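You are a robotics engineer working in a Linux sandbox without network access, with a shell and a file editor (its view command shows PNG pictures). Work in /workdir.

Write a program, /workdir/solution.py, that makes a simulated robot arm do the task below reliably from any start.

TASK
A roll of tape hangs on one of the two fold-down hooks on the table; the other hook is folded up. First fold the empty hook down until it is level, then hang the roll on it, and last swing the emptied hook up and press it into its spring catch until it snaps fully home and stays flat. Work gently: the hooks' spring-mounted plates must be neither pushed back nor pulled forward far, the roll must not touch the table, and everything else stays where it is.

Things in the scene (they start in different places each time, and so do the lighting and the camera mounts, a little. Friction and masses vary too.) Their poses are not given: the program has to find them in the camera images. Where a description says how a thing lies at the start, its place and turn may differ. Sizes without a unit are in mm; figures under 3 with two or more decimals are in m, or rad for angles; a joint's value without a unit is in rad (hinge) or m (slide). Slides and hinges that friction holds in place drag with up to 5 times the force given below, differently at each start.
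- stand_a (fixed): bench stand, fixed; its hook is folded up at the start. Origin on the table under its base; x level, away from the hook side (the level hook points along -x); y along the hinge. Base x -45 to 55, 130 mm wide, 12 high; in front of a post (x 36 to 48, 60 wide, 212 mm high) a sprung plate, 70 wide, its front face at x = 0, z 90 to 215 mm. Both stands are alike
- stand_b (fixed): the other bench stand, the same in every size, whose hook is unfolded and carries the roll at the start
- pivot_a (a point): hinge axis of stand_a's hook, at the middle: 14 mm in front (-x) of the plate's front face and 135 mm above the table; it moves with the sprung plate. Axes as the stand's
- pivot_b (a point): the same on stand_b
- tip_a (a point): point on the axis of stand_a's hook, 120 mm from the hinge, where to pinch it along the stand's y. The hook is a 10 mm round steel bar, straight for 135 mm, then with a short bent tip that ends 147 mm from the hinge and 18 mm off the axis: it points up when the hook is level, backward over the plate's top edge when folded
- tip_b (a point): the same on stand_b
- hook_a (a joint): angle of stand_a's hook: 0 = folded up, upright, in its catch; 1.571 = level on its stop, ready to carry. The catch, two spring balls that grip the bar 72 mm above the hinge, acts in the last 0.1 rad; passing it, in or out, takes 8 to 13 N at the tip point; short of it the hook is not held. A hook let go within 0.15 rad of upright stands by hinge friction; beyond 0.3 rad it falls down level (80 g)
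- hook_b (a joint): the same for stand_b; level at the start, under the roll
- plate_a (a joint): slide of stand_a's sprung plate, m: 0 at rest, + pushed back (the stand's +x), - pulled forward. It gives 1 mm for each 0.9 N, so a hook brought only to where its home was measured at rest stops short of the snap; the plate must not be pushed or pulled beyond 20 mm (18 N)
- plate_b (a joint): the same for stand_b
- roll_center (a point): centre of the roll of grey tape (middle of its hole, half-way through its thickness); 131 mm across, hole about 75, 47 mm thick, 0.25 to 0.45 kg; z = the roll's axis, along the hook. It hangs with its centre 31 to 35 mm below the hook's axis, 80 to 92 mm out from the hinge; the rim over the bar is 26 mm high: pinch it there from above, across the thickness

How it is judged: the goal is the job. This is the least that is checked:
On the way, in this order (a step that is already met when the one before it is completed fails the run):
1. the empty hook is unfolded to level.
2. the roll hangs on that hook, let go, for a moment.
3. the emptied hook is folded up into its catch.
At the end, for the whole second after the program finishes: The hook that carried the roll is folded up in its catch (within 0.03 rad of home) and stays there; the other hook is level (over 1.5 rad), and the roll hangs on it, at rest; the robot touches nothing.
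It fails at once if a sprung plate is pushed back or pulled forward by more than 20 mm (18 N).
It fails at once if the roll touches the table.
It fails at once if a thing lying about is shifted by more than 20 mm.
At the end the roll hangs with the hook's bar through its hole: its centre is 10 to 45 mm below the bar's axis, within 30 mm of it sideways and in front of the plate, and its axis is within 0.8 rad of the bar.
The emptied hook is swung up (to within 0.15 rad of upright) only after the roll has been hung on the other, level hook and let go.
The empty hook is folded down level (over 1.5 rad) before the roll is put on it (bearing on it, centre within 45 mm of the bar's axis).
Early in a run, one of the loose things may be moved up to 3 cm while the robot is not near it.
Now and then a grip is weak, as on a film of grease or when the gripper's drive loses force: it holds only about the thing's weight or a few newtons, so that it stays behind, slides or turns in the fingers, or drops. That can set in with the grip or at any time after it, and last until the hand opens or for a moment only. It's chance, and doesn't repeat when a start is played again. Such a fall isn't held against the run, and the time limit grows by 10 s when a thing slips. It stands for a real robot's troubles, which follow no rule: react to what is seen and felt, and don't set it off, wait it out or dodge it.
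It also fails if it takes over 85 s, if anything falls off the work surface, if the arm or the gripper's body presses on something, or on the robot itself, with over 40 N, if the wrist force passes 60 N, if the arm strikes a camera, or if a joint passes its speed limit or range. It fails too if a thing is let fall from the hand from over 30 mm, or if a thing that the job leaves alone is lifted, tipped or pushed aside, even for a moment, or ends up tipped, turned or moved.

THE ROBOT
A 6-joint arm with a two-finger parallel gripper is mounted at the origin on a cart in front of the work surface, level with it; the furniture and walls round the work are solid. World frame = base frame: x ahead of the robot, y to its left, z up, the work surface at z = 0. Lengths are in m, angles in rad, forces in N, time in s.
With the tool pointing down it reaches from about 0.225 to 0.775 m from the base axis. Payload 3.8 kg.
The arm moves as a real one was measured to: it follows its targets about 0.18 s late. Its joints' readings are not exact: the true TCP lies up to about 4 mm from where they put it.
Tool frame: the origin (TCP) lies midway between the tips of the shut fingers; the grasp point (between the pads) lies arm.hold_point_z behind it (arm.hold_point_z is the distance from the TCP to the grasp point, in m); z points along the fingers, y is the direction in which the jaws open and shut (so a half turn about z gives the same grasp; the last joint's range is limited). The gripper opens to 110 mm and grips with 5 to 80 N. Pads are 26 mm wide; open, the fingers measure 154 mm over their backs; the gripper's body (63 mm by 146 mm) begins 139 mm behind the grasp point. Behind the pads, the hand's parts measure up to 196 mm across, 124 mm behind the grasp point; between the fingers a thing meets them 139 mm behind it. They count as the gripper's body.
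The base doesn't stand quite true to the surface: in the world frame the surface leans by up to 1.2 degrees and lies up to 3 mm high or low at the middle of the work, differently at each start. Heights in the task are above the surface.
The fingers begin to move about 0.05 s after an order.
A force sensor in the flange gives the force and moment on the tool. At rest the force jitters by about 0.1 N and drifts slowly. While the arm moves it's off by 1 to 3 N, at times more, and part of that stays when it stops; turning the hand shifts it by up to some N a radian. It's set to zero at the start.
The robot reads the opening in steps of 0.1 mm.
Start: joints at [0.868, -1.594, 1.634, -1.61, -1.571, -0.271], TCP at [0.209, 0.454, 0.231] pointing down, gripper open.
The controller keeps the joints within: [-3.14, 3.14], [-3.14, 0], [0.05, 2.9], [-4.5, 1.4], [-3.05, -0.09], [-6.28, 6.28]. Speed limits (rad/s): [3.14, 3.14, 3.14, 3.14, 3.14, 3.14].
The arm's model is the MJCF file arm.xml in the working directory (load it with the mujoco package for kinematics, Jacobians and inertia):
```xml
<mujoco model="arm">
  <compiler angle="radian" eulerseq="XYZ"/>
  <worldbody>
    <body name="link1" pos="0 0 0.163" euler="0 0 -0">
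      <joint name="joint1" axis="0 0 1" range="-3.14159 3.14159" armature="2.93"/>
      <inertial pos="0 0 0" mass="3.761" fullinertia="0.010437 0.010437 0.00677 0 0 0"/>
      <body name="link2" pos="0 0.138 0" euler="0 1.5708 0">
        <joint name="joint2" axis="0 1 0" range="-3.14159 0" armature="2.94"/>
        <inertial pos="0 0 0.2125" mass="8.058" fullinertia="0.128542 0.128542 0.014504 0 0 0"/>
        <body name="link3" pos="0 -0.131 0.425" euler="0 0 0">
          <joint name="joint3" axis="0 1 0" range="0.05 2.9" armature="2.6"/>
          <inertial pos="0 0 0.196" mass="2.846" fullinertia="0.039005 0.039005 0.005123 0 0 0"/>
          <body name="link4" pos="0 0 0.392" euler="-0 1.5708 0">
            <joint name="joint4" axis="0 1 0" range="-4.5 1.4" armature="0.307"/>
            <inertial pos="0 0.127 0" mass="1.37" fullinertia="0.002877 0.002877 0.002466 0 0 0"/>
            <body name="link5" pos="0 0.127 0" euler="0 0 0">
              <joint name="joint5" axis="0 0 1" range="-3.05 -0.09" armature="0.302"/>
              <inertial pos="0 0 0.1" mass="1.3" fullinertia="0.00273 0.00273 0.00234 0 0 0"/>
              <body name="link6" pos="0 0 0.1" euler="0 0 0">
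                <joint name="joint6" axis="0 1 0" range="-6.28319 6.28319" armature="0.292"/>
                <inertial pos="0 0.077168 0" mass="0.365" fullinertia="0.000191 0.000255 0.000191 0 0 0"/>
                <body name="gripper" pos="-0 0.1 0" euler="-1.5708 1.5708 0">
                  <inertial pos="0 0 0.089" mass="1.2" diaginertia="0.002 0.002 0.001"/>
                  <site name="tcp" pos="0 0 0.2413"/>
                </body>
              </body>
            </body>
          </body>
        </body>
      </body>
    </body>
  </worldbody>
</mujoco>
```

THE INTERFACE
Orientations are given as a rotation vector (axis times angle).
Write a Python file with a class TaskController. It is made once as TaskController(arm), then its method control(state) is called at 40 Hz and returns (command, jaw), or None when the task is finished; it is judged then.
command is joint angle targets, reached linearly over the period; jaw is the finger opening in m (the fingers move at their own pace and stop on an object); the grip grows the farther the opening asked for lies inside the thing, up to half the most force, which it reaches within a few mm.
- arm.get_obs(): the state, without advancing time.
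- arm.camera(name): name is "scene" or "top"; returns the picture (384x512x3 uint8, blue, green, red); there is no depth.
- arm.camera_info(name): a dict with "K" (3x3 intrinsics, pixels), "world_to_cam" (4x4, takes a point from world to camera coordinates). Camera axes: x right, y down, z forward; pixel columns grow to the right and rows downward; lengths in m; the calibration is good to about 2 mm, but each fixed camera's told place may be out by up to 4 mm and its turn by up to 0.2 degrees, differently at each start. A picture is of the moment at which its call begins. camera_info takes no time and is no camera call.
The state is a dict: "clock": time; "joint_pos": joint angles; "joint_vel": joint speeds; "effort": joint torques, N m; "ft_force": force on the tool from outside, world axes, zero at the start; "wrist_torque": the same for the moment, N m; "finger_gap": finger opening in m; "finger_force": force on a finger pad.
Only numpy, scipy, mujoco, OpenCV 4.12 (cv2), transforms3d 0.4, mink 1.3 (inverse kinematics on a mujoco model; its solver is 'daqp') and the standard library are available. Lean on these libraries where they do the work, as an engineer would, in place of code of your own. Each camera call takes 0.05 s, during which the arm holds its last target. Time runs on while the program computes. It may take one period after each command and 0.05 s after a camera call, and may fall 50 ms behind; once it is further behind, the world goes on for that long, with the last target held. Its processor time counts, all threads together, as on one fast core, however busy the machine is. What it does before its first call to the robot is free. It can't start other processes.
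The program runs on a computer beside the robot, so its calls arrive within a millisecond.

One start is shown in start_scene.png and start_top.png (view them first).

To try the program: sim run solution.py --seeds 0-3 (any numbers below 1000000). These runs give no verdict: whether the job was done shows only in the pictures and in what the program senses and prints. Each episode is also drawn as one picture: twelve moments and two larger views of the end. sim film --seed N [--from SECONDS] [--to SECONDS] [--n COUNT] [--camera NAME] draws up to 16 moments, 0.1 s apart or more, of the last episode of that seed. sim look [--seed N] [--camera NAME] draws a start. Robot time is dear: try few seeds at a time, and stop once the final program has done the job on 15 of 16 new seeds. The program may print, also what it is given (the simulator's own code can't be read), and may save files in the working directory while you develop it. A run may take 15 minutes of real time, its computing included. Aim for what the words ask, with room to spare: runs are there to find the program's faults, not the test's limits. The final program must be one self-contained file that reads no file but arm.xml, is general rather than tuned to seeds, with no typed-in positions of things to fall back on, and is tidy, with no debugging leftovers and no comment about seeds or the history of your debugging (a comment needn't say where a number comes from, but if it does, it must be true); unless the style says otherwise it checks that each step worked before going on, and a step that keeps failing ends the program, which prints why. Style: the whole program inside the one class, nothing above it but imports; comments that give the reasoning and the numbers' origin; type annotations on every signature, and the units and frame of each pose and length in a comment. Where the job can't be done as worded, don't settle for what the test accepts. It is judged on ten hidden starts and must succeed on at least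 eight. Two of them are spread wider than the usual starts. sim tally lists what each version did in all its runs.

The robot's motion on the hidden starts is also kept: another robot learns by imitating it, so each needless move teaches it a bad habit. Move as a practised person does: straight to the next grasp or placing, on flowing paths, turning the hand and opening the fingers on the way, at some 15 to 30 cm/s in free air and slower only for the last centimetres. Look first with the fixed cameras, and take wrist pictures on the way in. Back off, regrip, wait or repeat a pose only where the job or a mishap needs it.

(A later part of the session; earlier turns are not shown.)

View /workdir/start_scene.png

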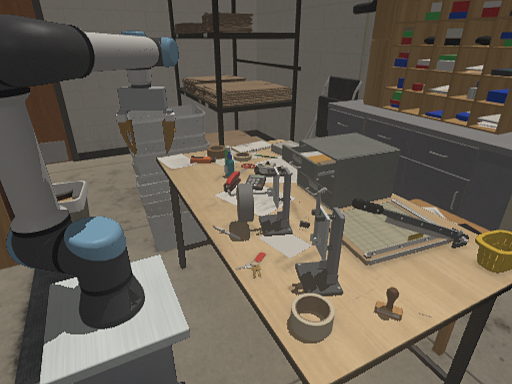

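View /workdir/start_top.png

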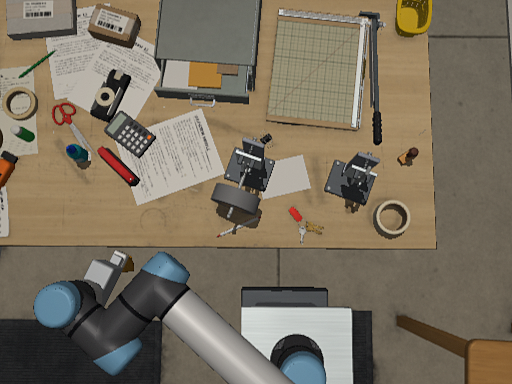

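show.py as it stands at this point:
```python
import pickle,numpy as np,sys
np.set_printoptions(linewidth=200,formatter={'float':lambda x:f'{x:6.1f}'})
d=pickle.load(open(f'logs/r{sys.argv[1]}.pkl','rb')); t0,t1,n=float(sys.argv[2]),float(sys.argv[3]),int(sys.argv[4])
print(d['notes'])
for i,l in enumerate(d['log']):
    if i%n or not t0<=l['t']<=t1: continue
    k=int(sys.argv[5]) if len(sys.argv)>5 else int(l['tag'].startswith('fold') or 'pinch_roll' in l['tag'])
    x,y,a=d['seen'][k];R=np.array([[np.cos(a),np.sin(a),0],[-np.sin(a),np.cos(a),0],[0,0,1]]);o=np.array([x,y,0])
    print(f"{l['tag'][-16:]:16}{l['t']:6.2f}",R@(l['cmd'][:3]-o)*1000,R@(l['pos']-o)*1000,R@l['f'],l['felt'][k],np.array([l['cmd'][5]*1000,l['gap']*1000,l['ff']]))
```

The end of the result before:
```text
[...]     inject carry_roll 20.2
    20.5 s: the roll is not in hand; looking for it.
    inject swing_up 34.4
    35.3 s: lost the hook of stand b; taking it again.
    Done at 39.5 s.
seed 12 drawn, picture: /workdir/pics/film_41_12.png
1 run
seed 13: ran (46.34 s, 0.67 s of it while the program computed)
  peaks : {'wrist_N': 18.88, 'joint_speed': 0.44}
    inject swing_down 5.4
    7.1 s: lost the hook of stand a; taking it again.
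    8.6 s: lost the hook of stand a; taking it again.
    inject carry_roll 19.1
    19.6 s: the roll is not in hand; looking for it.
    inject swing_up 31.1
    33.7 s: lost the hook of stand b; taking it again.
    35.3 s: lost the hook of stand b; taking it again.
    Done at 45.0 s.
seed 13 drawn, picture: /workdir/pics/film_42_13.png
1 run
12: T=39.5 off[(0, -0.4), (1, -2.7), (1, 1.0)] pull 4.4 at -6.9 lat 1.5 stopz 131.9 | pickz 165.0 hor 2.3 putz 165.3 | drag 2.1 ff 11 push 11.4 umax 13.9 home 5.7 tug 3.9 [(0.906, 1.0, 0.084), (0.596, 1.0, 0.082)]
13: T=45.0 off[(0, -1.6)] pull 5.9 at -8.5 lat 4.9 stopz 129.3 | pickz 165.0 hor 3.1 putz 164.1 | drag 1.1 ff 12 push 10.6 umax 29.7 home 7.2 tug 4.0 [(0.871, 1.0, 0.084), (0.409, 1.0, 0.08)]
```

```bash
cd /workdir; python - <<'E'
import pickle,numpy as np
for s in (2,7,10):
    L=[l for l in pickle.load(open(f'/workdir/logs/r{s}.pkl','rb'))['log'] if 'carry' in l['tag']]
    print(s,[(i,round(l['gap']*1000,1),round(l['ff']),round(l['felt'][0][2],1),round(l['pos'][2]*1000)) for i,l in enumerate(L) if l['gap']<0.0446 or l['ff']<39.5][:40])
E
python show.py 12 5 16 6 0| cut -c1-200; python show.py 13 31.5 43 8 1 | cut -c1-200
```

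View /workdir/pics/film_42_13.png

```text
2 [(2, 44.1, 39, np.float64(-0.5), 165), (3, 44.0, 40, np.float64(-0.3), 165), (4, 44.0, 40, np.float64(-1.8), 165), (5, 44.0, 40, np.float64(-3.8), 165), (6, 44.0, 40, np.float64(-4.0), 166), (7, 44.0, 40, np.float64(-5.2), 166), (8, 44.0, 40, np.float64(-5.4), 167), (9, 44.0, 40, np.float64(-5.3), 168), (10, 44.0, 40, np.float64(-6.6), 170), (11, 44.0, 40, np.float64(-5.6), 172), (12, 44.0, 40, np.float64(-5.7), 174), (13, 44.0, 40, np.float64(-5.7), 177), (14, 44.0, 40, np.float64(-4.9), 180), (15, 44.0, 40, np.float64(-5.0), 183), (16, 44.0, 40, np.float64(-3.4), 186), (17, 44.0, 40, np.float64(-3.4), 189), (18, 44.0, 40, np.float64(-3.4), 192), (19, 44.0, 40, np.float64(-3.2), 195), (20, 44.0, 40, np.float64(-2.9), 198), (21, 44.0, 40, np.float64(-3.1), 200), (22, 44.0, 40, np.float64(-4.1), 202), (23, 44.0, 40, np.float64(-3.7), 204), (24, 44.0, 40, np.float64(-3.2), 205), (25, 44.0, 40, np.float64(-3.6), 206), (26, 44.0, 40, np.float64(-3.3), 207), (27, 44.0, 40, np.float64(-3.3), 208), (28, 44.0, 40, np.float64(-3.7), 208), (29, 44.0, 40, np.float64(-4.3), 209), (30, 44.0, 40, np.float64(-4.8), 209), (31, 44.0, 40, np.float64(-3.5), 209), (32, 44.0, 40, np.float64(-3.6), 209), (33, 44.0, 40, np.float64(-3.7), 209), (34, 44.0, 40, np.float64(-3.7), 210), (35, 44.0, 40, np.float64(-4.0), 210), (36, 44.0, 40, np.float64(-4.2), 210), (37, 44.0, 40, np.float64(-4.2), 210), (38, 44.0, 40, np.float64(-4.3), 210), (39, 44.0, 40, np.float64(-4.5), 210), (40, 44.0, 40, np.float64(-4.9), 210), (41, 44.0, 40, np.float64(-4.1), 210)]
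7 [(1, 44.4, 36, np.float64(0.1), 165), (2, 44.3, 36, np.float64(-0.3), 165), (3, 44.4, 34, np.float64(-0.7), 165), (4, 44.4, 33, np.float64(-1.7), 165), (5, 44.4, 33, np.float64(-3.8), 165), (6, 44.4, 33, np.float64(-5.2), 166), (7, 44.4, 33, np.float64(-5.0), 166), (8, 44.4, 33, np.float64(-5.1), 167), (9, 44.4, 33, np.float64(-5.0), 168), (10, 44.4, 33, np.float64(-5.3), 170), (11, 44.4, 33, np.float64(-5.2), 172), (12, 44.4, 33, np.float64(-4.6), 174), (13, 44.4, 33, np.float64(-4.9), 177), (14, 44.4, 33, np.float64(-4.3), 180), (15, 44.4, 33, np.float64(-4.1), 183), (16, 44.4, 33, np.float64(-3.9), 186), (17, 44.4, 33, np.float64(-4.4), 189), (18, 44.4, 33, np.float64(-4.2), 192), (19, 44.4, 33, np.float64(-4.1), 195), (20, 44.4, 33, np.float64(-3.8), 198), (21, 44.4, 33, np.float64(-3.4), 200), (22, 44.4, 33, np.float64(-3.7), 202), (23, 44.4, 33, np.float64(-3.1), 204), (24, 44.4, 33, np.float64(-3.1), 205), (25, 44.4, 33, np.float64(-3.3), 206), (26, 44.4, 33, np.float64(-2.8), 207), (27, 44.4, 33, np.float64(-3.0), 208), (28, 44.4, 33, np.float64(-3.5), 208), (29, 44.4, 33, np.float64(-3.1), 209), (30, 44.4, 33, np.float64(-3.1), 209), (31, 44.4, 33, np.float64(-3.4), 209), (32, 44.4, 33, np.float64(-3.4), 209), (33, 44.4, 33, np.float64(-5.0), 210), (34, 44.4, 33, np.float64(-4.4), 210), (35, 44.4, 33, np.float64(-4.6), 210), (36, 44.4, 33, np.float64(-3.7), 210), (37, 44.4, 33, np.float64(-4.1), 210), (38, 44.4, 33, np.float64(-3.1), 210), (39, 44.4, 33, np.float64(-3.1), 210), (40, 44.4, 33, np.float64(-3.7), 210)]
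10 [(27, 44.4, 36, np.float64(-3.5), 208), (28, 44.1, 40, np.float64(-4.2), 208), (29, 44.1, 40, np.float64(-3.9), 209), (30, 44.1, 40, np.float64(-3.8), 209), (31, 44.1, 40, np.float64(-3.2), 209), (32, 44.1, 40, np.float64(-3.6), 209), (33, 44.1, 40, np.float64(-4.0), 210), (34, 44.1, 40, np.float64(-3.8), 210), (35, 44.1, 40, np.float64(-3.9), 210), (36, 44.1, 40, np.float64(-4.5), 210), (37, 44.1, 40, np.float64(-4.3), 210), (38, 44.1, 40, np.float64(-4.3), 210), (39, 44.1, 40, np.float64(-4.8), 210), (40, 44.1, 40, np.float64(-4.2), 210), (41, 44.1, 40, np.float64(-3.6), 210), (42, 44.1, 40, np.float64(-3.5), 210), (43, 44.1, 40, np.float64(-3.5), 210), (44, 44.1, 40, np.float64(-4.7), 210), (45, 44.1, 40, np.float64(-4.5), 210), (46, 44.1, 40, np.float64(-4.1), 210), (47, 44.1, 40, np.float64(-3.6), 210), (48, 44.1, 40, np.float64(-4.1), 210), (49, 44.1, 40, np.float64(-3.6), 210), (50, 44.1, 40, np.float64(-4.1), 210), (51, 44.1, 40, np.float64(-3.6), 210), (52, 44.1, 40, np.float64(-3.3), 210), (53, 44.1, 40, np.float64(-4.3), 210), (54, 44.1, 40, np.float64(-4.0), 210), (55, 44.1, 40, np.float64(-4.4), 210), (56, 44.1, 40, np.float64(-4.3), 210), (57, 44.1, 40, np.float64(-4.2), 210), (58, 44.1, 40, np.float64(-4.7), 210), (59, 44.1, 40, np.float64(-4.9), 210), (60, 44.1, 40, np.float64(-4.5), 210), (61, 44.1, 40, np.float64(-4.2), 210), (62, 44.1, 40, np.float64(-4.1), 210), (63, 44.1, 40, np.float64(-5.1), 210), (64, 44.1, 40, np.float64(-3.7), 210), (65, 44.1, 40, np.float64(-4.3), 210), (66, 44.1, 40, np.float64(-3.9), 210)]
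[0.8623106026822525, ('off', 0, np.float64(-0.00041149999999999954)), (0.9064589013689122, 1, np.float64(0.08400000000000005)), (0.0, 0.0, 0.215, 0.192, 0.020500000000000008, np.float64(0.306009673076
d/pinch_bar/hold  5.06 [ -14.0   -1.2  261.0] [ -14.0   -1.2  261.0] [  -0.2    2.4   -0.3] [  -0.3   -0.4   -0.6] [   7.0    7.5   21.2]
nfold/swing_down  5.21 [ -18.9   -1.2  260.9] [ -14.3   -1.2  260.9] [   0.9    2.5   -0.1] [   0.3   -0.0   -0.4] [   7.0    8.2    6.7]
nfold/swing_down  5.36 [ -24.9   -1.2  260.5] [ -17.4   -1.3  260.9] [   3.8    2.8    0.1] [   2.5   -0.0   -0.3] [   7.0    9.2    2.1]
nfold/swing_down  5.51 [ -30.8   -1.2  259.9] [ -22.9   -1.3  260.8] [   3.5    2.3    0.3] [   2.0   -0.2   -0.0] [   7.0    9.2    1.9]
nfold/swing_down  5.66 [ -37.7   -1.3  258.7] [ -28.8   -1.3  260.3] [   3.0    2.0   -0.4] [   1.2   -0.5   -0.9] [   7.0    9.2    1.5]
nfold/swing_down  5.81 [ -49.9   -1.3  255.8] [ -35.9   -1.3  259.1] [   1.0    2.7    0.4] [  -1.5    0.0   -0.2] [   7.0    9.2    0.0]
nfold/swing_down  5.96 [ -70.7   -1.3  247.5] [ -47.0   -1.4  256.5] [   1.3    2.5    0.3] [  -1.6    0.1   -0.5] [   7.4    9.2    0.0]
nfold/swing_down  6.11 [ -92.1   -1.3  233.9] [ -65.1   -1.5  249.8] [   1.5    1.8    1.4] [  -2.2    0.1    0.4] [   7.6    9.2    0.0]
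nfold/swing_down  6.26 [-110.4   -1.3  216.1] [ -85.8   -1.5  237.7] [  -0.2    2.9    0.9] [  -2.4    0.1    0.2] [   7.6    9.2    0.0]
nfold/swing_down  6.41 [-124.7   -1.3  195.1] [-104.6   -1.5  221.3] [   1.0    1.9   -0.5] [  -2.1    0.0   -1.4] [   7.6    9.2    0.0]
nfold/swing_down  6.56 [-134.6   -1.3  171.6] [-119.9   -1.5  201.2] [  -0.5    2.1   -0.1] [  -2.3    0.0   -0.7] [   7.6    9.2    0.0]
nfold/swing_down  6.71 [-138.9   -1.3  151.9] [-130.9   -1.5  178.6] [   0.0    1.8    1.0] [  -2.6   -0.0    0.3] [   7.6    9.2    0.0]
nfold/swing_down  6.86 [-140.0   -1.3  141.3] [-137.0   -1.4  158.3] [   0.5    2.6    0.4] [  -2.4   -0.0   -0.5] [   7.6    9.2    0.0]
nfold/swing_down  7.01 [-140.2   -1.3  135.6] [-139.3   -1.3  145.2] [   0.6    2.9    0.0] [  -2.3   -0.0   -0.8] [   7.6    9.2    0.0]
nfold/swing_down  7.16 [-140.2   -1.3  131.1] [-140.0   -1.3  137.8] [  -0.2    2.2   -0.1] [  -2.1    0.0   -0.7] [   7.6    9.2    0.0]
nfold/swing_down  7.31 [-140.1   -1.3  126.6] [-140.1   -1.3  132.6] [   0.2    2.2    0.4] [  -2.1   -0.0   -0.3] [   7.6    9.2    0.0]
nfold/swing_down  7.46 [-139.8   -1.3  122.1] [-140.1   -1.2  128.0] [   0.4    2.8    0.9] [  -2.2    0.0    0.1] [   7.6    9.2    0.0]
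nfold/swing_down  7.61 [-139.3   -1.3  117.7] [-139.8   -1.3  123.5] [   0.5    2.3    0.7] [  -2.3   -0.1   -0.1] [   7.6    9.2    0.0]
nfold/swing_down  7.76 [-138.7   -1.3  113.2] [-139.4   -1.3  119.0] [   0.4    2.7    0.5] [  -2.2   -0.0   -0.3] [   7.6    9.2    0.0]
nfold/swing_down  7.91 [-138.1   -1.3  110.0] [-138.8   -1.3  114.5] [   0.5    2.2    0.6] [  -2.2   -0.0   -0.2] [   7.6    9.2    0.0]
o_hook/open/hold  8.06 [-138.7   -1.3  113.8] [-138.6   -1.2  112.4] [   0.4    2.1    0.4] [  -2.2    0.0   -0.3] [  34.0   24.7    0.0]
n_to_hook/travel  8.21 [-139.2   -1.2  122.0] [-138.7   -1.3  113.8] [   0.4    2.7   -0.6] [  -2.0    0.1   -1.3] [  34.0   33.6    0.0]
n_to_hook/travel  8.36 [-139.8   -1.2  131.5] [-139.1   -1.2  119.8] [   0.5    2.4   -0.7] [  -1.9    0.1   -1.4] [  34.0   34.0    0.0]
n_to_hook/travel  8.51 [-140.0   -1.2  135.0] [-139.5   -1.3  128.7] [   0.7    2.9   -0.5] [  -1.9    0.0   -1.2] [  34.0   34.0    0.0]
unfold/pinch_bar  8.66 [-140.0   -1.2  135.0] [-139.8   -1.3  133.6] [   0.1    2.6   -0.0] [  -0.2    0.1    0.6] [  30.6   34.0    0.0]
unfold/pinch_bar  8.81 [-140.0   -1.2  135.0] [-140.0   -1.2  134.7] [   0.4    2.7   -0.3] [  -0.1    0.0    0.2] [  23.9   28.8    0.0]
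unfold/pinch_bar  8.96 [-140.0   -1.2  135.0] [-140.0   -1.2  135.0] [   0.2    2.5   -0.8] [  -0.0    0.0   -0.2] [  17.1   22.1    0.0]
unfold/pinch_bar  9.11 [-140.0   -1.2  135.0] [-140.0   -1.2  135.0] [   0.2    2.5   -0.6] [  -0.1    0.0   -0.0] [  10.4   15.3    0.0]
d/pinch_bar/hold  9.26 [-140.0   -1.2  135.0] [-140.0   -1.2  135.0] [   0.4    2.6   -0.6] [  -0.1    0.0   -0.0] [   7.0    8.6    0.0]
o_hook/open/hold  9.41 [-140.0   -1.2  135.0] [-140.0   -1.2  135.0] [   0.2    2.7   -0.7] [  -0.1    0.1   -0.1] [  34.0    7.1    0.0]
tand_back/travel  9.56 [-140.0   -1.2  136.7] [-140.0   -1.2  135.0] [   0.6    2.7   -0.4] [  -0.1    0.0    0.1] [  34.0   30.3    0.0]
tand_back/travel  9.71 [-140.0   -1.2  151.0] [-140.1   -1.1  136.5] [   0.3    2.4   -1.5] [   0.1    0.0   -1.0] [  34.0   33.8    0.0]
tand_back/travel  9.86 [-140.0   -1.2  184.0] [-140.1   -1.1  148.0] [   0.1    2.1   -0.8] [  -0.2    0.1   -0.3] [  34.0   34.0    0.0]
tand_back/travel 10.01 [-140.0   -1.2  224.1] [-139.7   -1.4  175.5] [   0.2    2.4   -0.7] [  -0.1    0.1   -0.2] [  34.0   34.0    0.0]
tand_back/travel 10.16 [-147.2    0.5  249.8] [-139.5   -1.6  212.1] [   0.8    2.9    0.3] [   0.0    0.0    0.7] [  34.0   34.0    0.0]
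tand_back/travel 10.31 [-169.8    5.7  263.8] [-145.5   -0.2  240.9] [   2.5    1.7   -0.1] [   0.5   -0.1    0.1] [  34.0   34.0    0.0]
tand_back/travel 10.46 [-207.2   14.5  274.9] [-164.6    4.1  258.9] [   2.0    2.8    0.2] [   0.4   -0.0    0.5] [  34.0   34.0    0.0]
tand_back/travel 10.61 [-236.4   21.3  283.5] [-196.9   11.1  271.8] [  -0.2    2.2    0.0] [  -0.4    0.0    0.6] [  34.0   34.0    0.0]
tand_back/travel 10.76 [-255.0   25.6  289.0] [-227.2   18.1  281.4] [   0.9    1.5    0.3] [  -0.7    0.1    0.6] [  34.0   34.0    0.0]
tand_back/travel 10.91 [-266.8   28.4  292.5] [-248.7   23.4  287.6] [  -0.0    2.6   -0.4] [  -0.4    0.2    0.1] [  34.0   34.0    0.0]
tand_back/travel 11.06 [-273.2   29.9  294.4] [-262.7   27.0  291.5] [   1.1    2.5    0.2] [  -0.5    0.1    0.5] [  34.0   34.0    0.0]
tand_back/travel 11.21 [-275.3   30.4  295.0] [-270.8   29.1  293.8] [   1.1    1.9   -0.6] [  -0.3    0.2   -0.3] [  34.0   34.0    0.0]
/stand_back/hold 11.36 [-275.3   30.4  295.0] [-274.3   30.0  294.8] [   0.4    2.5   -0.4] [  -0.3    0.1    0.1] [  34.0   34.0    0.0]
n_to_hook/travel 11.61 [-266.3   29.0  293.6] [-274.5   30.2  294.9] [   0.0    2.7    0.2] [  -0.6    0.0    0.7] [  34.0   34.0    0.0]
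n_to_hook/travel 11.76 [-240.4   25.2  289.4] [-267.7   28.9  294.0] [  -1.7    3.2   -0.7] [  -0.7    0.1    0.1] [  34.0   34.0    0.0]
n_to_hook/travel 11.91 [-200.8   19.2  283.0] [-247.1   24.9  291.2] [  -1.3    3.8   -0.3] [  -0.5    0.0    0.5] [  34.0   34.0    0.0]
n_to_hook/travel 12.06 [-160.2   13.2  276.5] [-212.8   19.3  286.3] [  -0.1    2.0    1.2] [  -0.0    0.0    1.8] [  34.0   34.0    0.0]
n_to_hook/travel 12.21 [-119.5    7.1  269.9] [-173.2   13.6  280.1] [  -1.4    2.5   -0.3] [   0.7   -0.1    0.6] [  34.0   34.0    0.0]
n_to_hook/travel 12.36 [ -79.9    1.4  263.8] [-132.5    7.9  273.6] [   1.2    2.4   -0.6] [   1.2   -0.1   -0.0] [  34.0   34.0    0.0]
n_to_hook/travel 12.51 [ -51.4   -0.8  261.4] [ -93.0    2.6  267.3] [   0.7    2.7    0.3] [   1.9   -0.2    1.0] [  34.0   34.0    0.0]
n_to_hook/travel 12.66 [ -33.0   -1.2  261.0] [ -61.4   -0.3  263.1] [  -0.2    2.0    0.3] [   2.2   -0.2    0.9] [  34.0   34.0    0.0]
n_to_hook/travel 12.81 [ -21.3   -1.2  261.0] [ -39.7   -1.1  261.5] [  -0.2    2.9    0.7] [   2.1   -0.0    1.3] [  34.0   34.0    0.0]
n_to_hook/travel 12.96 [ -14.4   -1.2  261.0] [ -25.6   -1.2  261.1] [   0.1    2.5   -0.2] [   2.0   -0.1    0.4] [  34.0   34.0    0.0]
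unfold/pinch_bar 13.11 [ -14.0   -1.2  261.0] [ -17.3   -1.2  261.0] [   0.5    2.9    0.1] [   0.0    0.0    0.0] [  32.9   34.0    0.0]
unfold/pinch_bar 13.26 [ -14.0   -1.2  261.0] [ -14.7   -1.2  261.0] [  -0.6    2.3    0.2] [  -0.2    0.0    0.1] [  26.1   31.0    0.0]
unfold/pinch_bar 13.41 [ -14.0   -1.2  261.0] [ -14.1   -1.2  261.0] [  -0.3    3.0    0.5] [  -0.3    0.0    0.3] [  19.4   24.4    0.0]
unfold/pinch_bar 13.56 [ -14.0   -1.2  261.0] [ -14.0   -1.2  261.0] [  -0.8    2.4    0.5] [  -0.3    0.0    0.4] [  12.6   17.7    0.0]
d/pinch_bar/hold 13.71 [ -14.0   -1.2  261.0] [ -14.0   -1.2  261.0] [  -0.5    2.2    0.3] [  -0.3   -0.0    0.2] [   7.0   10.8    0.0]
d/pinch_bar/hold 13.86 [ -14.0   -1.2  261.0] [ -14.0   -1.2  261.0] [  -0.2    2.6    0.2] [  -0.3    0.0    0.1] [   7.0    7.5   20.2]
nfold/swing_down 14.01 [ -18.9   -1.2  260.9] [ -14.3   -1.2  260.9] [   1.0    2.6    0.5] [   0.2    0.3    0.3] [   7.0    7.5   21.6]
nfold/swing_down 14.16 [ -24.9   -1.2  260.5] [ -17.5   -1.2  260.9] [   4.2    2.6    0.3] [   2.2    0.1    0.0] [   7.0    7.5   21.5]
nfold/swing_down 14.31 [ -30.8   -1.2  259.9] [ -22.7   -1.2  260.8] [   5.8    1.7    1.2] [   3.8   -0.1    1.0] [   7.0    7.5   21.5]
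nfold/swing_down 14.46 [ -37.7   -1.2  258.7] [ -28.9   -1.3  260.3] [   2.5    2.1    0.7] [   0.8   -0.3    0.4] [   7.0    7.5   21.6]
nfold/swing_down 14.61 [ -49.9   -1.2  255.8] [ -35.6   -1.3  259.4] [   2.7    2.1    3.4] [   1.1   -0.1    3.0] [   7.0    7.5   21.6]
nfold/swing_down 14.76 [ -70.7   -1.2  247.8] [ -46.5   -1.4  257.2] [   3.5    2.3    5.0] [   1.6    0.3    4.6] [   7.4    7.5   21.0]
nfold/swing_down 14.91 [ -92.3   -1.2  234.4] [ -64.9   -1.5  250.4] [   0.7    1.6    3.2] [  -0.8   -0.6    2.9] [   7.6    7.8   11.6]
nfold/swing_down 15.06 [-110.6   -1.3  216.7] [ -85.7   -1.6  238.5] [   0.8    1.0    1.9] [  -1.3   -1.0    1.4] [   7.6    7.8   11.0]
nfold/swing_down 15.21 [-125.0   -1.4  195.7] [-104.6   -1.7  222.1] [   0.8    1.6    2.3] [  -2.0   -1.4    1.6] [   7.6    7.8   10.5]
nfold/swing_down 15.36 [-134.9   -1.5  172.3] [-120.0   -1.8  202.0] [  -0.0    1.2    1.0] [  -2.3   -1.4    0.4] [   7.6    7.8    9.7]
nfold/swing_down 15.51 [-139.4   -1.6  152.7] [-131.2   -1.9  179.4] [  -1.4    2.1    0.6] [  -2.9   -1.1    0.2] [   7.6    7.8    9.3]
nfold/swing_down 15.66 [-140.6   -1.7  142.1] [-137.4   -1.9  159.1] [  -0.3    0.7    1.5] [  -2.9   -1.2    0.9] [   7.6    7.8    9.1]
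nfold/swing_down 15.81 [-140.9   -1.8  136.4] [-139.9   -1.9  146.1] [  -0.3    1.6   -0.0] [  -2.3   -0.8   -0.5] [   7.6    7.8    9.1]
nfold/swing_down 15.96 [-140.9   -1.9  131.9] [-140.7   -1.9  138.6] [  -0.1    2.0    1.4] [  -2.4   -0.5    0.8] [   7.6    7.8    9.1]
[0.8814583053714847, ('off', 0, np.float64(-0.0015760000000000001)), (0.8712925090571564, 1, np.float64(0.08400000000000005)), (0.0, 0.0, 0.24, 0.192, 0.020500000000000008, np.float64(0.41381898615469
fold/swing_up    31.62 [ -37.0   -2.6  259.0] [ -53.7   -2.4  254.2] [   3.4    3.1   -0.2] [   0.2    0.0   -0.5] [   7.6   12.5    0.0]
fold/swing_up    31.82 [ -27.0   -2.6  260.4] [ -37.5   -2.5  258.6] [   2.6    3.9   -0.5] [   0.1    0.0   -0.8] [   7.6   12.5    0.0]
fold/swing_up    32.02 [ -19.6   -2.6  260.9] [ -27.2   -2.6  260.3] [   2.9    3.7   -0.2] [   0.0    0.0   -0.4] [   7.6   12.5    0.0]
fold/swing_up    32.22 [ -13.6   -2.6  261.0] [ -19.6   -2.5  260.8] [   2.6    3.0   -0.1] [  -0.0   -0.0   -0.4] [   7.6   12.5    0.0]
fold/swing_up    32.42 [  -8.6   -2.6  260.8] [ -13.6   -2.6  261.0] [   3.3    3.7    0.2] [   0.0    0.0    0.0] [   7.6   12.5    0.0]
fold/swing_up    32.62 [  -3.8   -2.6  260.5] [  -8.5   -2.6  260.8] [   3.4    3.8   -0.2] [  -0.1    0.0   -0.5] [   7.6   12.5    0.0]
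fold/swing_up    32.82 [   0.9   -2.6  260.0] [  -3.7   -2.6  260.5] [   3.3    4.0   -0.4] [  -0.1   -0.0   -0.6] [   7.6   12.5    0.0]
fold/swing_up    33.02 [   5.7   -2.6  259.3] [   1.1   -2.5  260.0] [   2.9    4.0    0.4] [  -0.0    0.0    0.2] [   7.6   12.5    0.0]
fold/swing_up    33.22 [  10.4   -2.6  258.4] [   5.8   -2.5  259.3] [   3.1    3.7   -0.3] [  -0.0    0.0   -0.6] [   7.6   12.5    0.0]
fold/swing_up    33.42 [  15.1   -2.5  257.4] [  10.5   -2.5  258.4] [   2.6    3.2   -0.3] [  -0.0    0.0   -0.6] [   7.6   12.5    0.0]
fold/swing_up    33.62 [  18.7   -2.5  256.5] [  15.2   -2.5  257.4] [   3.1    4.0    0.2] [   0.0   -0.0   -0.0] [   7.6   12.5    0.0]
n_to_hook/travel 33.82 [  15.6   -2.5  257.1] [  17.0   -2.5  256.8] [   2.8    3.9    0.7] [  -0.0    0.0    0.4] [  34.0   29.7    0.0]
n_to_hook/travel 34.02 [  -2.2   -2.2  258.5] [  13.9   -2.6  257.1] [   4.4    3.4   -0.1] [   0.5   -0.0   -0.3] [  34.0   34.0    0.0]
n_to_hook/travel 34.22 [ -19.5   -1.9  259.8] [  -2.8   -2.2  258.5] [   3.8    3.0   -0.8] [  -0.1    0.1   -1.1] [  34.0   34.0    0.0]
n_to_hook/travel 34.42 [ -27.4   -1.8  260.4] [ -18.9   -1.9  259.8] [   2.9    3.2   -0.5] [  -0.3    0.0   -0.7] [  34.0   34.0    0.0]
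fold/pinch_bar   34.62 [ -27.4   -1.8  260.4] [ -26.2   -1.8  260.4] [   3.6    3.9   -0.2] [   0.1    0.0   -0.6] [  29.5   33.6    0.0]
fold/pinch_bar   34.82 [ -27.4   -1.8  260.4] [ -27.3   -1.8  260.4] [   3.8    4.1   -0.0] [   0.3   -0.0   -0.4] [  20.5   25.5    0.0]
fold/pinch_bar   35.02 [ -27.4   -1.8  260.4] [ -27.4   -1.8  260.4] [   3.9    4.2    0.1] [   0.3   -0.0   -0.3] [  11.5   16.4    0.0]
d/pinch_bar/hold 35.22 [ -27.4   -1.8  260.4] [ -27.4   -1.8  260.4] [   3.6    3.7   -0.3] [   0.2   -0.0   -0.7] [   7.6    8.4    0.0]
o_hook/open/hold 35.42 [ -27.4   -1.8  260.4] [ -27.4   -1.8  260.4] [   3.9    4.0   -0.2] [   0.2   -0.1   -0.6] [  34.0   16.7    0.0]
tand_back/travel 35.62 [ -36.6   -9.8  261.7] [ -27.9   -2.3  260.4] [   3.9    4.4   -0.1] [   0.5    0.2   -0.5] [  34.0   33.7    0.0]
tand_back/travel 35.82 [ -69.3  -38.2  266.4] [ -39.8  -12.7  262.0] [   4.4    4.9    0.2] [   0.8    0.4   -0.2] [  34.0   34.0    0.0]
tand_back/travel 36.02 [-111.3  -74.7  272.4] [ -71.6  -40.6  267.2] [   4.7    4.1   -2.1] [   0.4    0.1   -2.5] [  34.0   34.0    0.0]
tand_back/travel 36.22 [-153.3 -111.3  278.4] [-112.3  -76.1  273.4] [   3.5    2.5   -0.1] [   0.2   -0.0   -0.5] [  34.0   34.0    0.0]
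tand_back/travel 36.42 [-195.4 -147.8  284.4] [-154.2 -112.7  279.5] [   3.6    4.2    0.2] [   0.2   -0.1   -0.3] [  34.0   34.0    0.0]
tand_back/travel 36.62 [-237.4 -184.3  290.4] [-196.2 -149.3  285.5] [   3.8    4.3    0.4] [   0.2   -0.0    0.0] [  34.0   34.0    0.0]
tand_back/travel 36.82 [-273.2 -215.4  295.5] [-237.9 -185.8  291.5] [   3.7    3.7   -0.8] [   0.1   -0.3   -1.2] [  34.0   34.0    0.0]
tand_back/travel 37.02 [-292.9 -232.5  298.3] [-271.5 -214.8  296.0] [   2.0    3.4   -0.6] [  -0.1   -0.3   -1.0] [  34.0   34.0    0.0]
tand_back/travel 37.22 [-302.0 -240.5  299.6] [-291.9 -232.0  298.5] [   3.4    3.8    0.1] [  -0.0   -0.3   -0.3] [  34.0   34.0    0.0]
tand_back/travel 37.42 [-307.5 -245.2  300.4] [-301.6 -240.2  299.6] [   3.6    3.8   -0.3] [   0.2   -0.0   -0.8] [  34.0   34.0    0.0]
/stand_back/hold 37.62 [-307.5 -245.2  300.4] [-306.4 -244.3  300.3] [   3.2    4.0   -0.1] [   0.1   -0.1   -0.5] [  34.0   34.0    0.0]
n_to_hook/travel 37.97 [-300.6 -230.9  297.7] [-306.4 -243.1  300.0] [   2.8    3.7    0.2] [   0.1   -0.3   -0.2] [  34.0   34.0    0.0]
n_to_hook/travel 38.17 [-280.6 -189.2  289.9] [-298.2 -227.0  297.2] [   2.8    2.4   -0.3] [  -0.1   -0.6   -0.7] [  34.0   34.0    0.0]
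n_to_hook/travel 38.37 [-256.7 -139.4  280.6] [-278.5 -187.6  290.2] [   2.9    3.5   -0.4] [   0.2   -0.2   -0.8] [  34.0   34.0    0.0]
n_to_hook/travel 38.57 [-232.9  -89.6  271.4] [-255.1 -139.0  281.3] [   2.8    2.3   -0.3] [   0.3   -0.1   -0.7] [  34.0   34.0    0.0]
n_to_hook/travel 38.77 [-209.1  -40.0  262.1] [-231.5  -89.2  272.1] [   3.0    2.6    1.6] [   0.2   -0.1    1.2] [  34.0   34.0    0.0]
n_to_hook/travel 38.97 [-190.7   -8.0  248.7] [-208.6  -41.0  262.7] [   4.0    4.2    0.6] [   0.4    0.5    0.2] [  34.0   34.0    0.0]
n_to_hook/travel 39.17 [-173.2   -1.8  212.9] [-190.2  -10.8  246.2] [   3.5    4.5    1.7] [   0.2    0.5    1.3] [  34.0   34.0    0.0]
n_to_hook/travel 39.37 [-156.3   -1.8  172.3] [-172.1   -2.5  210.1] [   2.6    5.4   -1.1] [   0.4    0.1   -1.5] [  34.0   34.0    0.0]
n_to_hook/travel 39.57 [-147.0   -1.8  149.9] [-156.7   -1.8  173.4] [   3.3    2.9   -0.9] [   0.4    0.0   -1.3] [  34.0   34.0    0.0]
n_to_hook/travel 39.77 [-142.0   -1.8  137.8] [-147.4   -1.8  150.8] [   2.8    4.9   -0.2] [   0.4    0.0   -0.6] [  34.0   34.0    0.0]
n_to_hook/travel 39.97 [-140.8   -1.8  135.0] [-142.5   -1.8  139.0] [   3.2    3.4    0.6] [   0.4    0.0    0.2] [  34.0   34.0    0.0]
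fold/pinch_bar   40.17 [-140.8   -1.8  135.0] [-141.0   -1.8  135.5] [   3.3    3.8    0.2] [  -0.0   -0.0    0.5] [  26.1   31.0    0.0]
fold/pinch_bar   40.37 [-140.8   -1.8  135.0] [-140.8   -1.8  135.1] [   3.5    3.9    0.3] [  -0.1   -0.0    0.6] [  17.1   22.1    0.0]
fold/pinch_bar   40.57 [-140.8   -1.8  135.0] [-140.8   -1.8  135.0] [   3.2    3.5    0.6] [  -0.1   -0.0    0.8] [   8.1   13.2    0.0]
d/pinch_bar/hold 40.77 [-140.8   -1.8  135.0] [-140.8   -2.1  134.9] [   3.3    0.2    0.3] [  -0.2   -3.5    0.5] [   7.6    7.9    7.3]
fold/swing_up    40.97 [-139.8   -2.2  151.0] [-140.9   -2.3  136.2] [   3.8    1.6   -2.0] [  -0.1   -2.2   -1.8] [   7.6    7.8    8.2]
fold/swing_up    41.17 [-131.0   -2.3  183.6] [-138.9   -2.4  154.0] [   2.9    2.1   -3.0] [  -1.0   -1.5   -2.8] [   7.6    7.8    8.3]
fold/swing_up    41.37 [-113.9   -2.5  212.9] [-129.6   -2.3  184.1] [   2.6    1.9   -2.4] [  -1.3   -1.3   -2.2] [   7.6    7.8    9.7]
fold/swing_up    41.57 [ -89.5   -2.6  236.5] [-112.4   -2.3  212.7] [   1.3    3.1   -3.1] [  -1.3    0.1   -2.9] [   7.6    7.8   11.0]
fold/swing_up    41.77 [ -61.7   -2.5  252.0] [ -88.2   -2.2  235.9] [   2.1    5.0   -3.2] [  -1.9    1.3   -3.0] [   7.6    7.8   11.7]
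fold/swing_up    41.97 [ -42.2   -2.3  258.0] [ -62.1   -2.1  250.9] [   2.2    5.5   -1.9] [  -2.3    2.0   -1.7] [   7.6    7.8   11.3]
fold/swing_up    42.17 [ -30.3   -2.0  260.0] [ -43.1   -1.9  257.4] [   0.5    5.6   -0.7] [  -2.7    2.1   -0.5] [   7.6    7.8   11.3]
fold/swing_up    42.37 [ -22.2   -1.8  260.8] [ -30.9   -1.8  259.9] [   1.0    4.4    1.9] [  -3.0    1.3    2.2] [   7.6    7.8   11.3]
fold/swing_up    42.57 [ -15.7   -1.7  261.2] [ -22.5   -1.6  260.9] [   1.0    4.4    2.4] [  -3.0    0.7    2.7] [   7.6    7.8   11.4]
fold/swing_up    42.77 [ -10.4   -1.6  261.3] [ -16.0   -1.6  261.3] [   0.0    4.0    2.2] [  -3.9    0.4    2.4] [   7.6    7.8   11.4]
fold/swing_up    42.97 [  -5.6   -1.6  261.2] [ -11.0   -1.5  261.3] [  -2.5    3.6    3.4] [  -6.9   -0.2    3.6] [   7.6    7.8   11.5]
```

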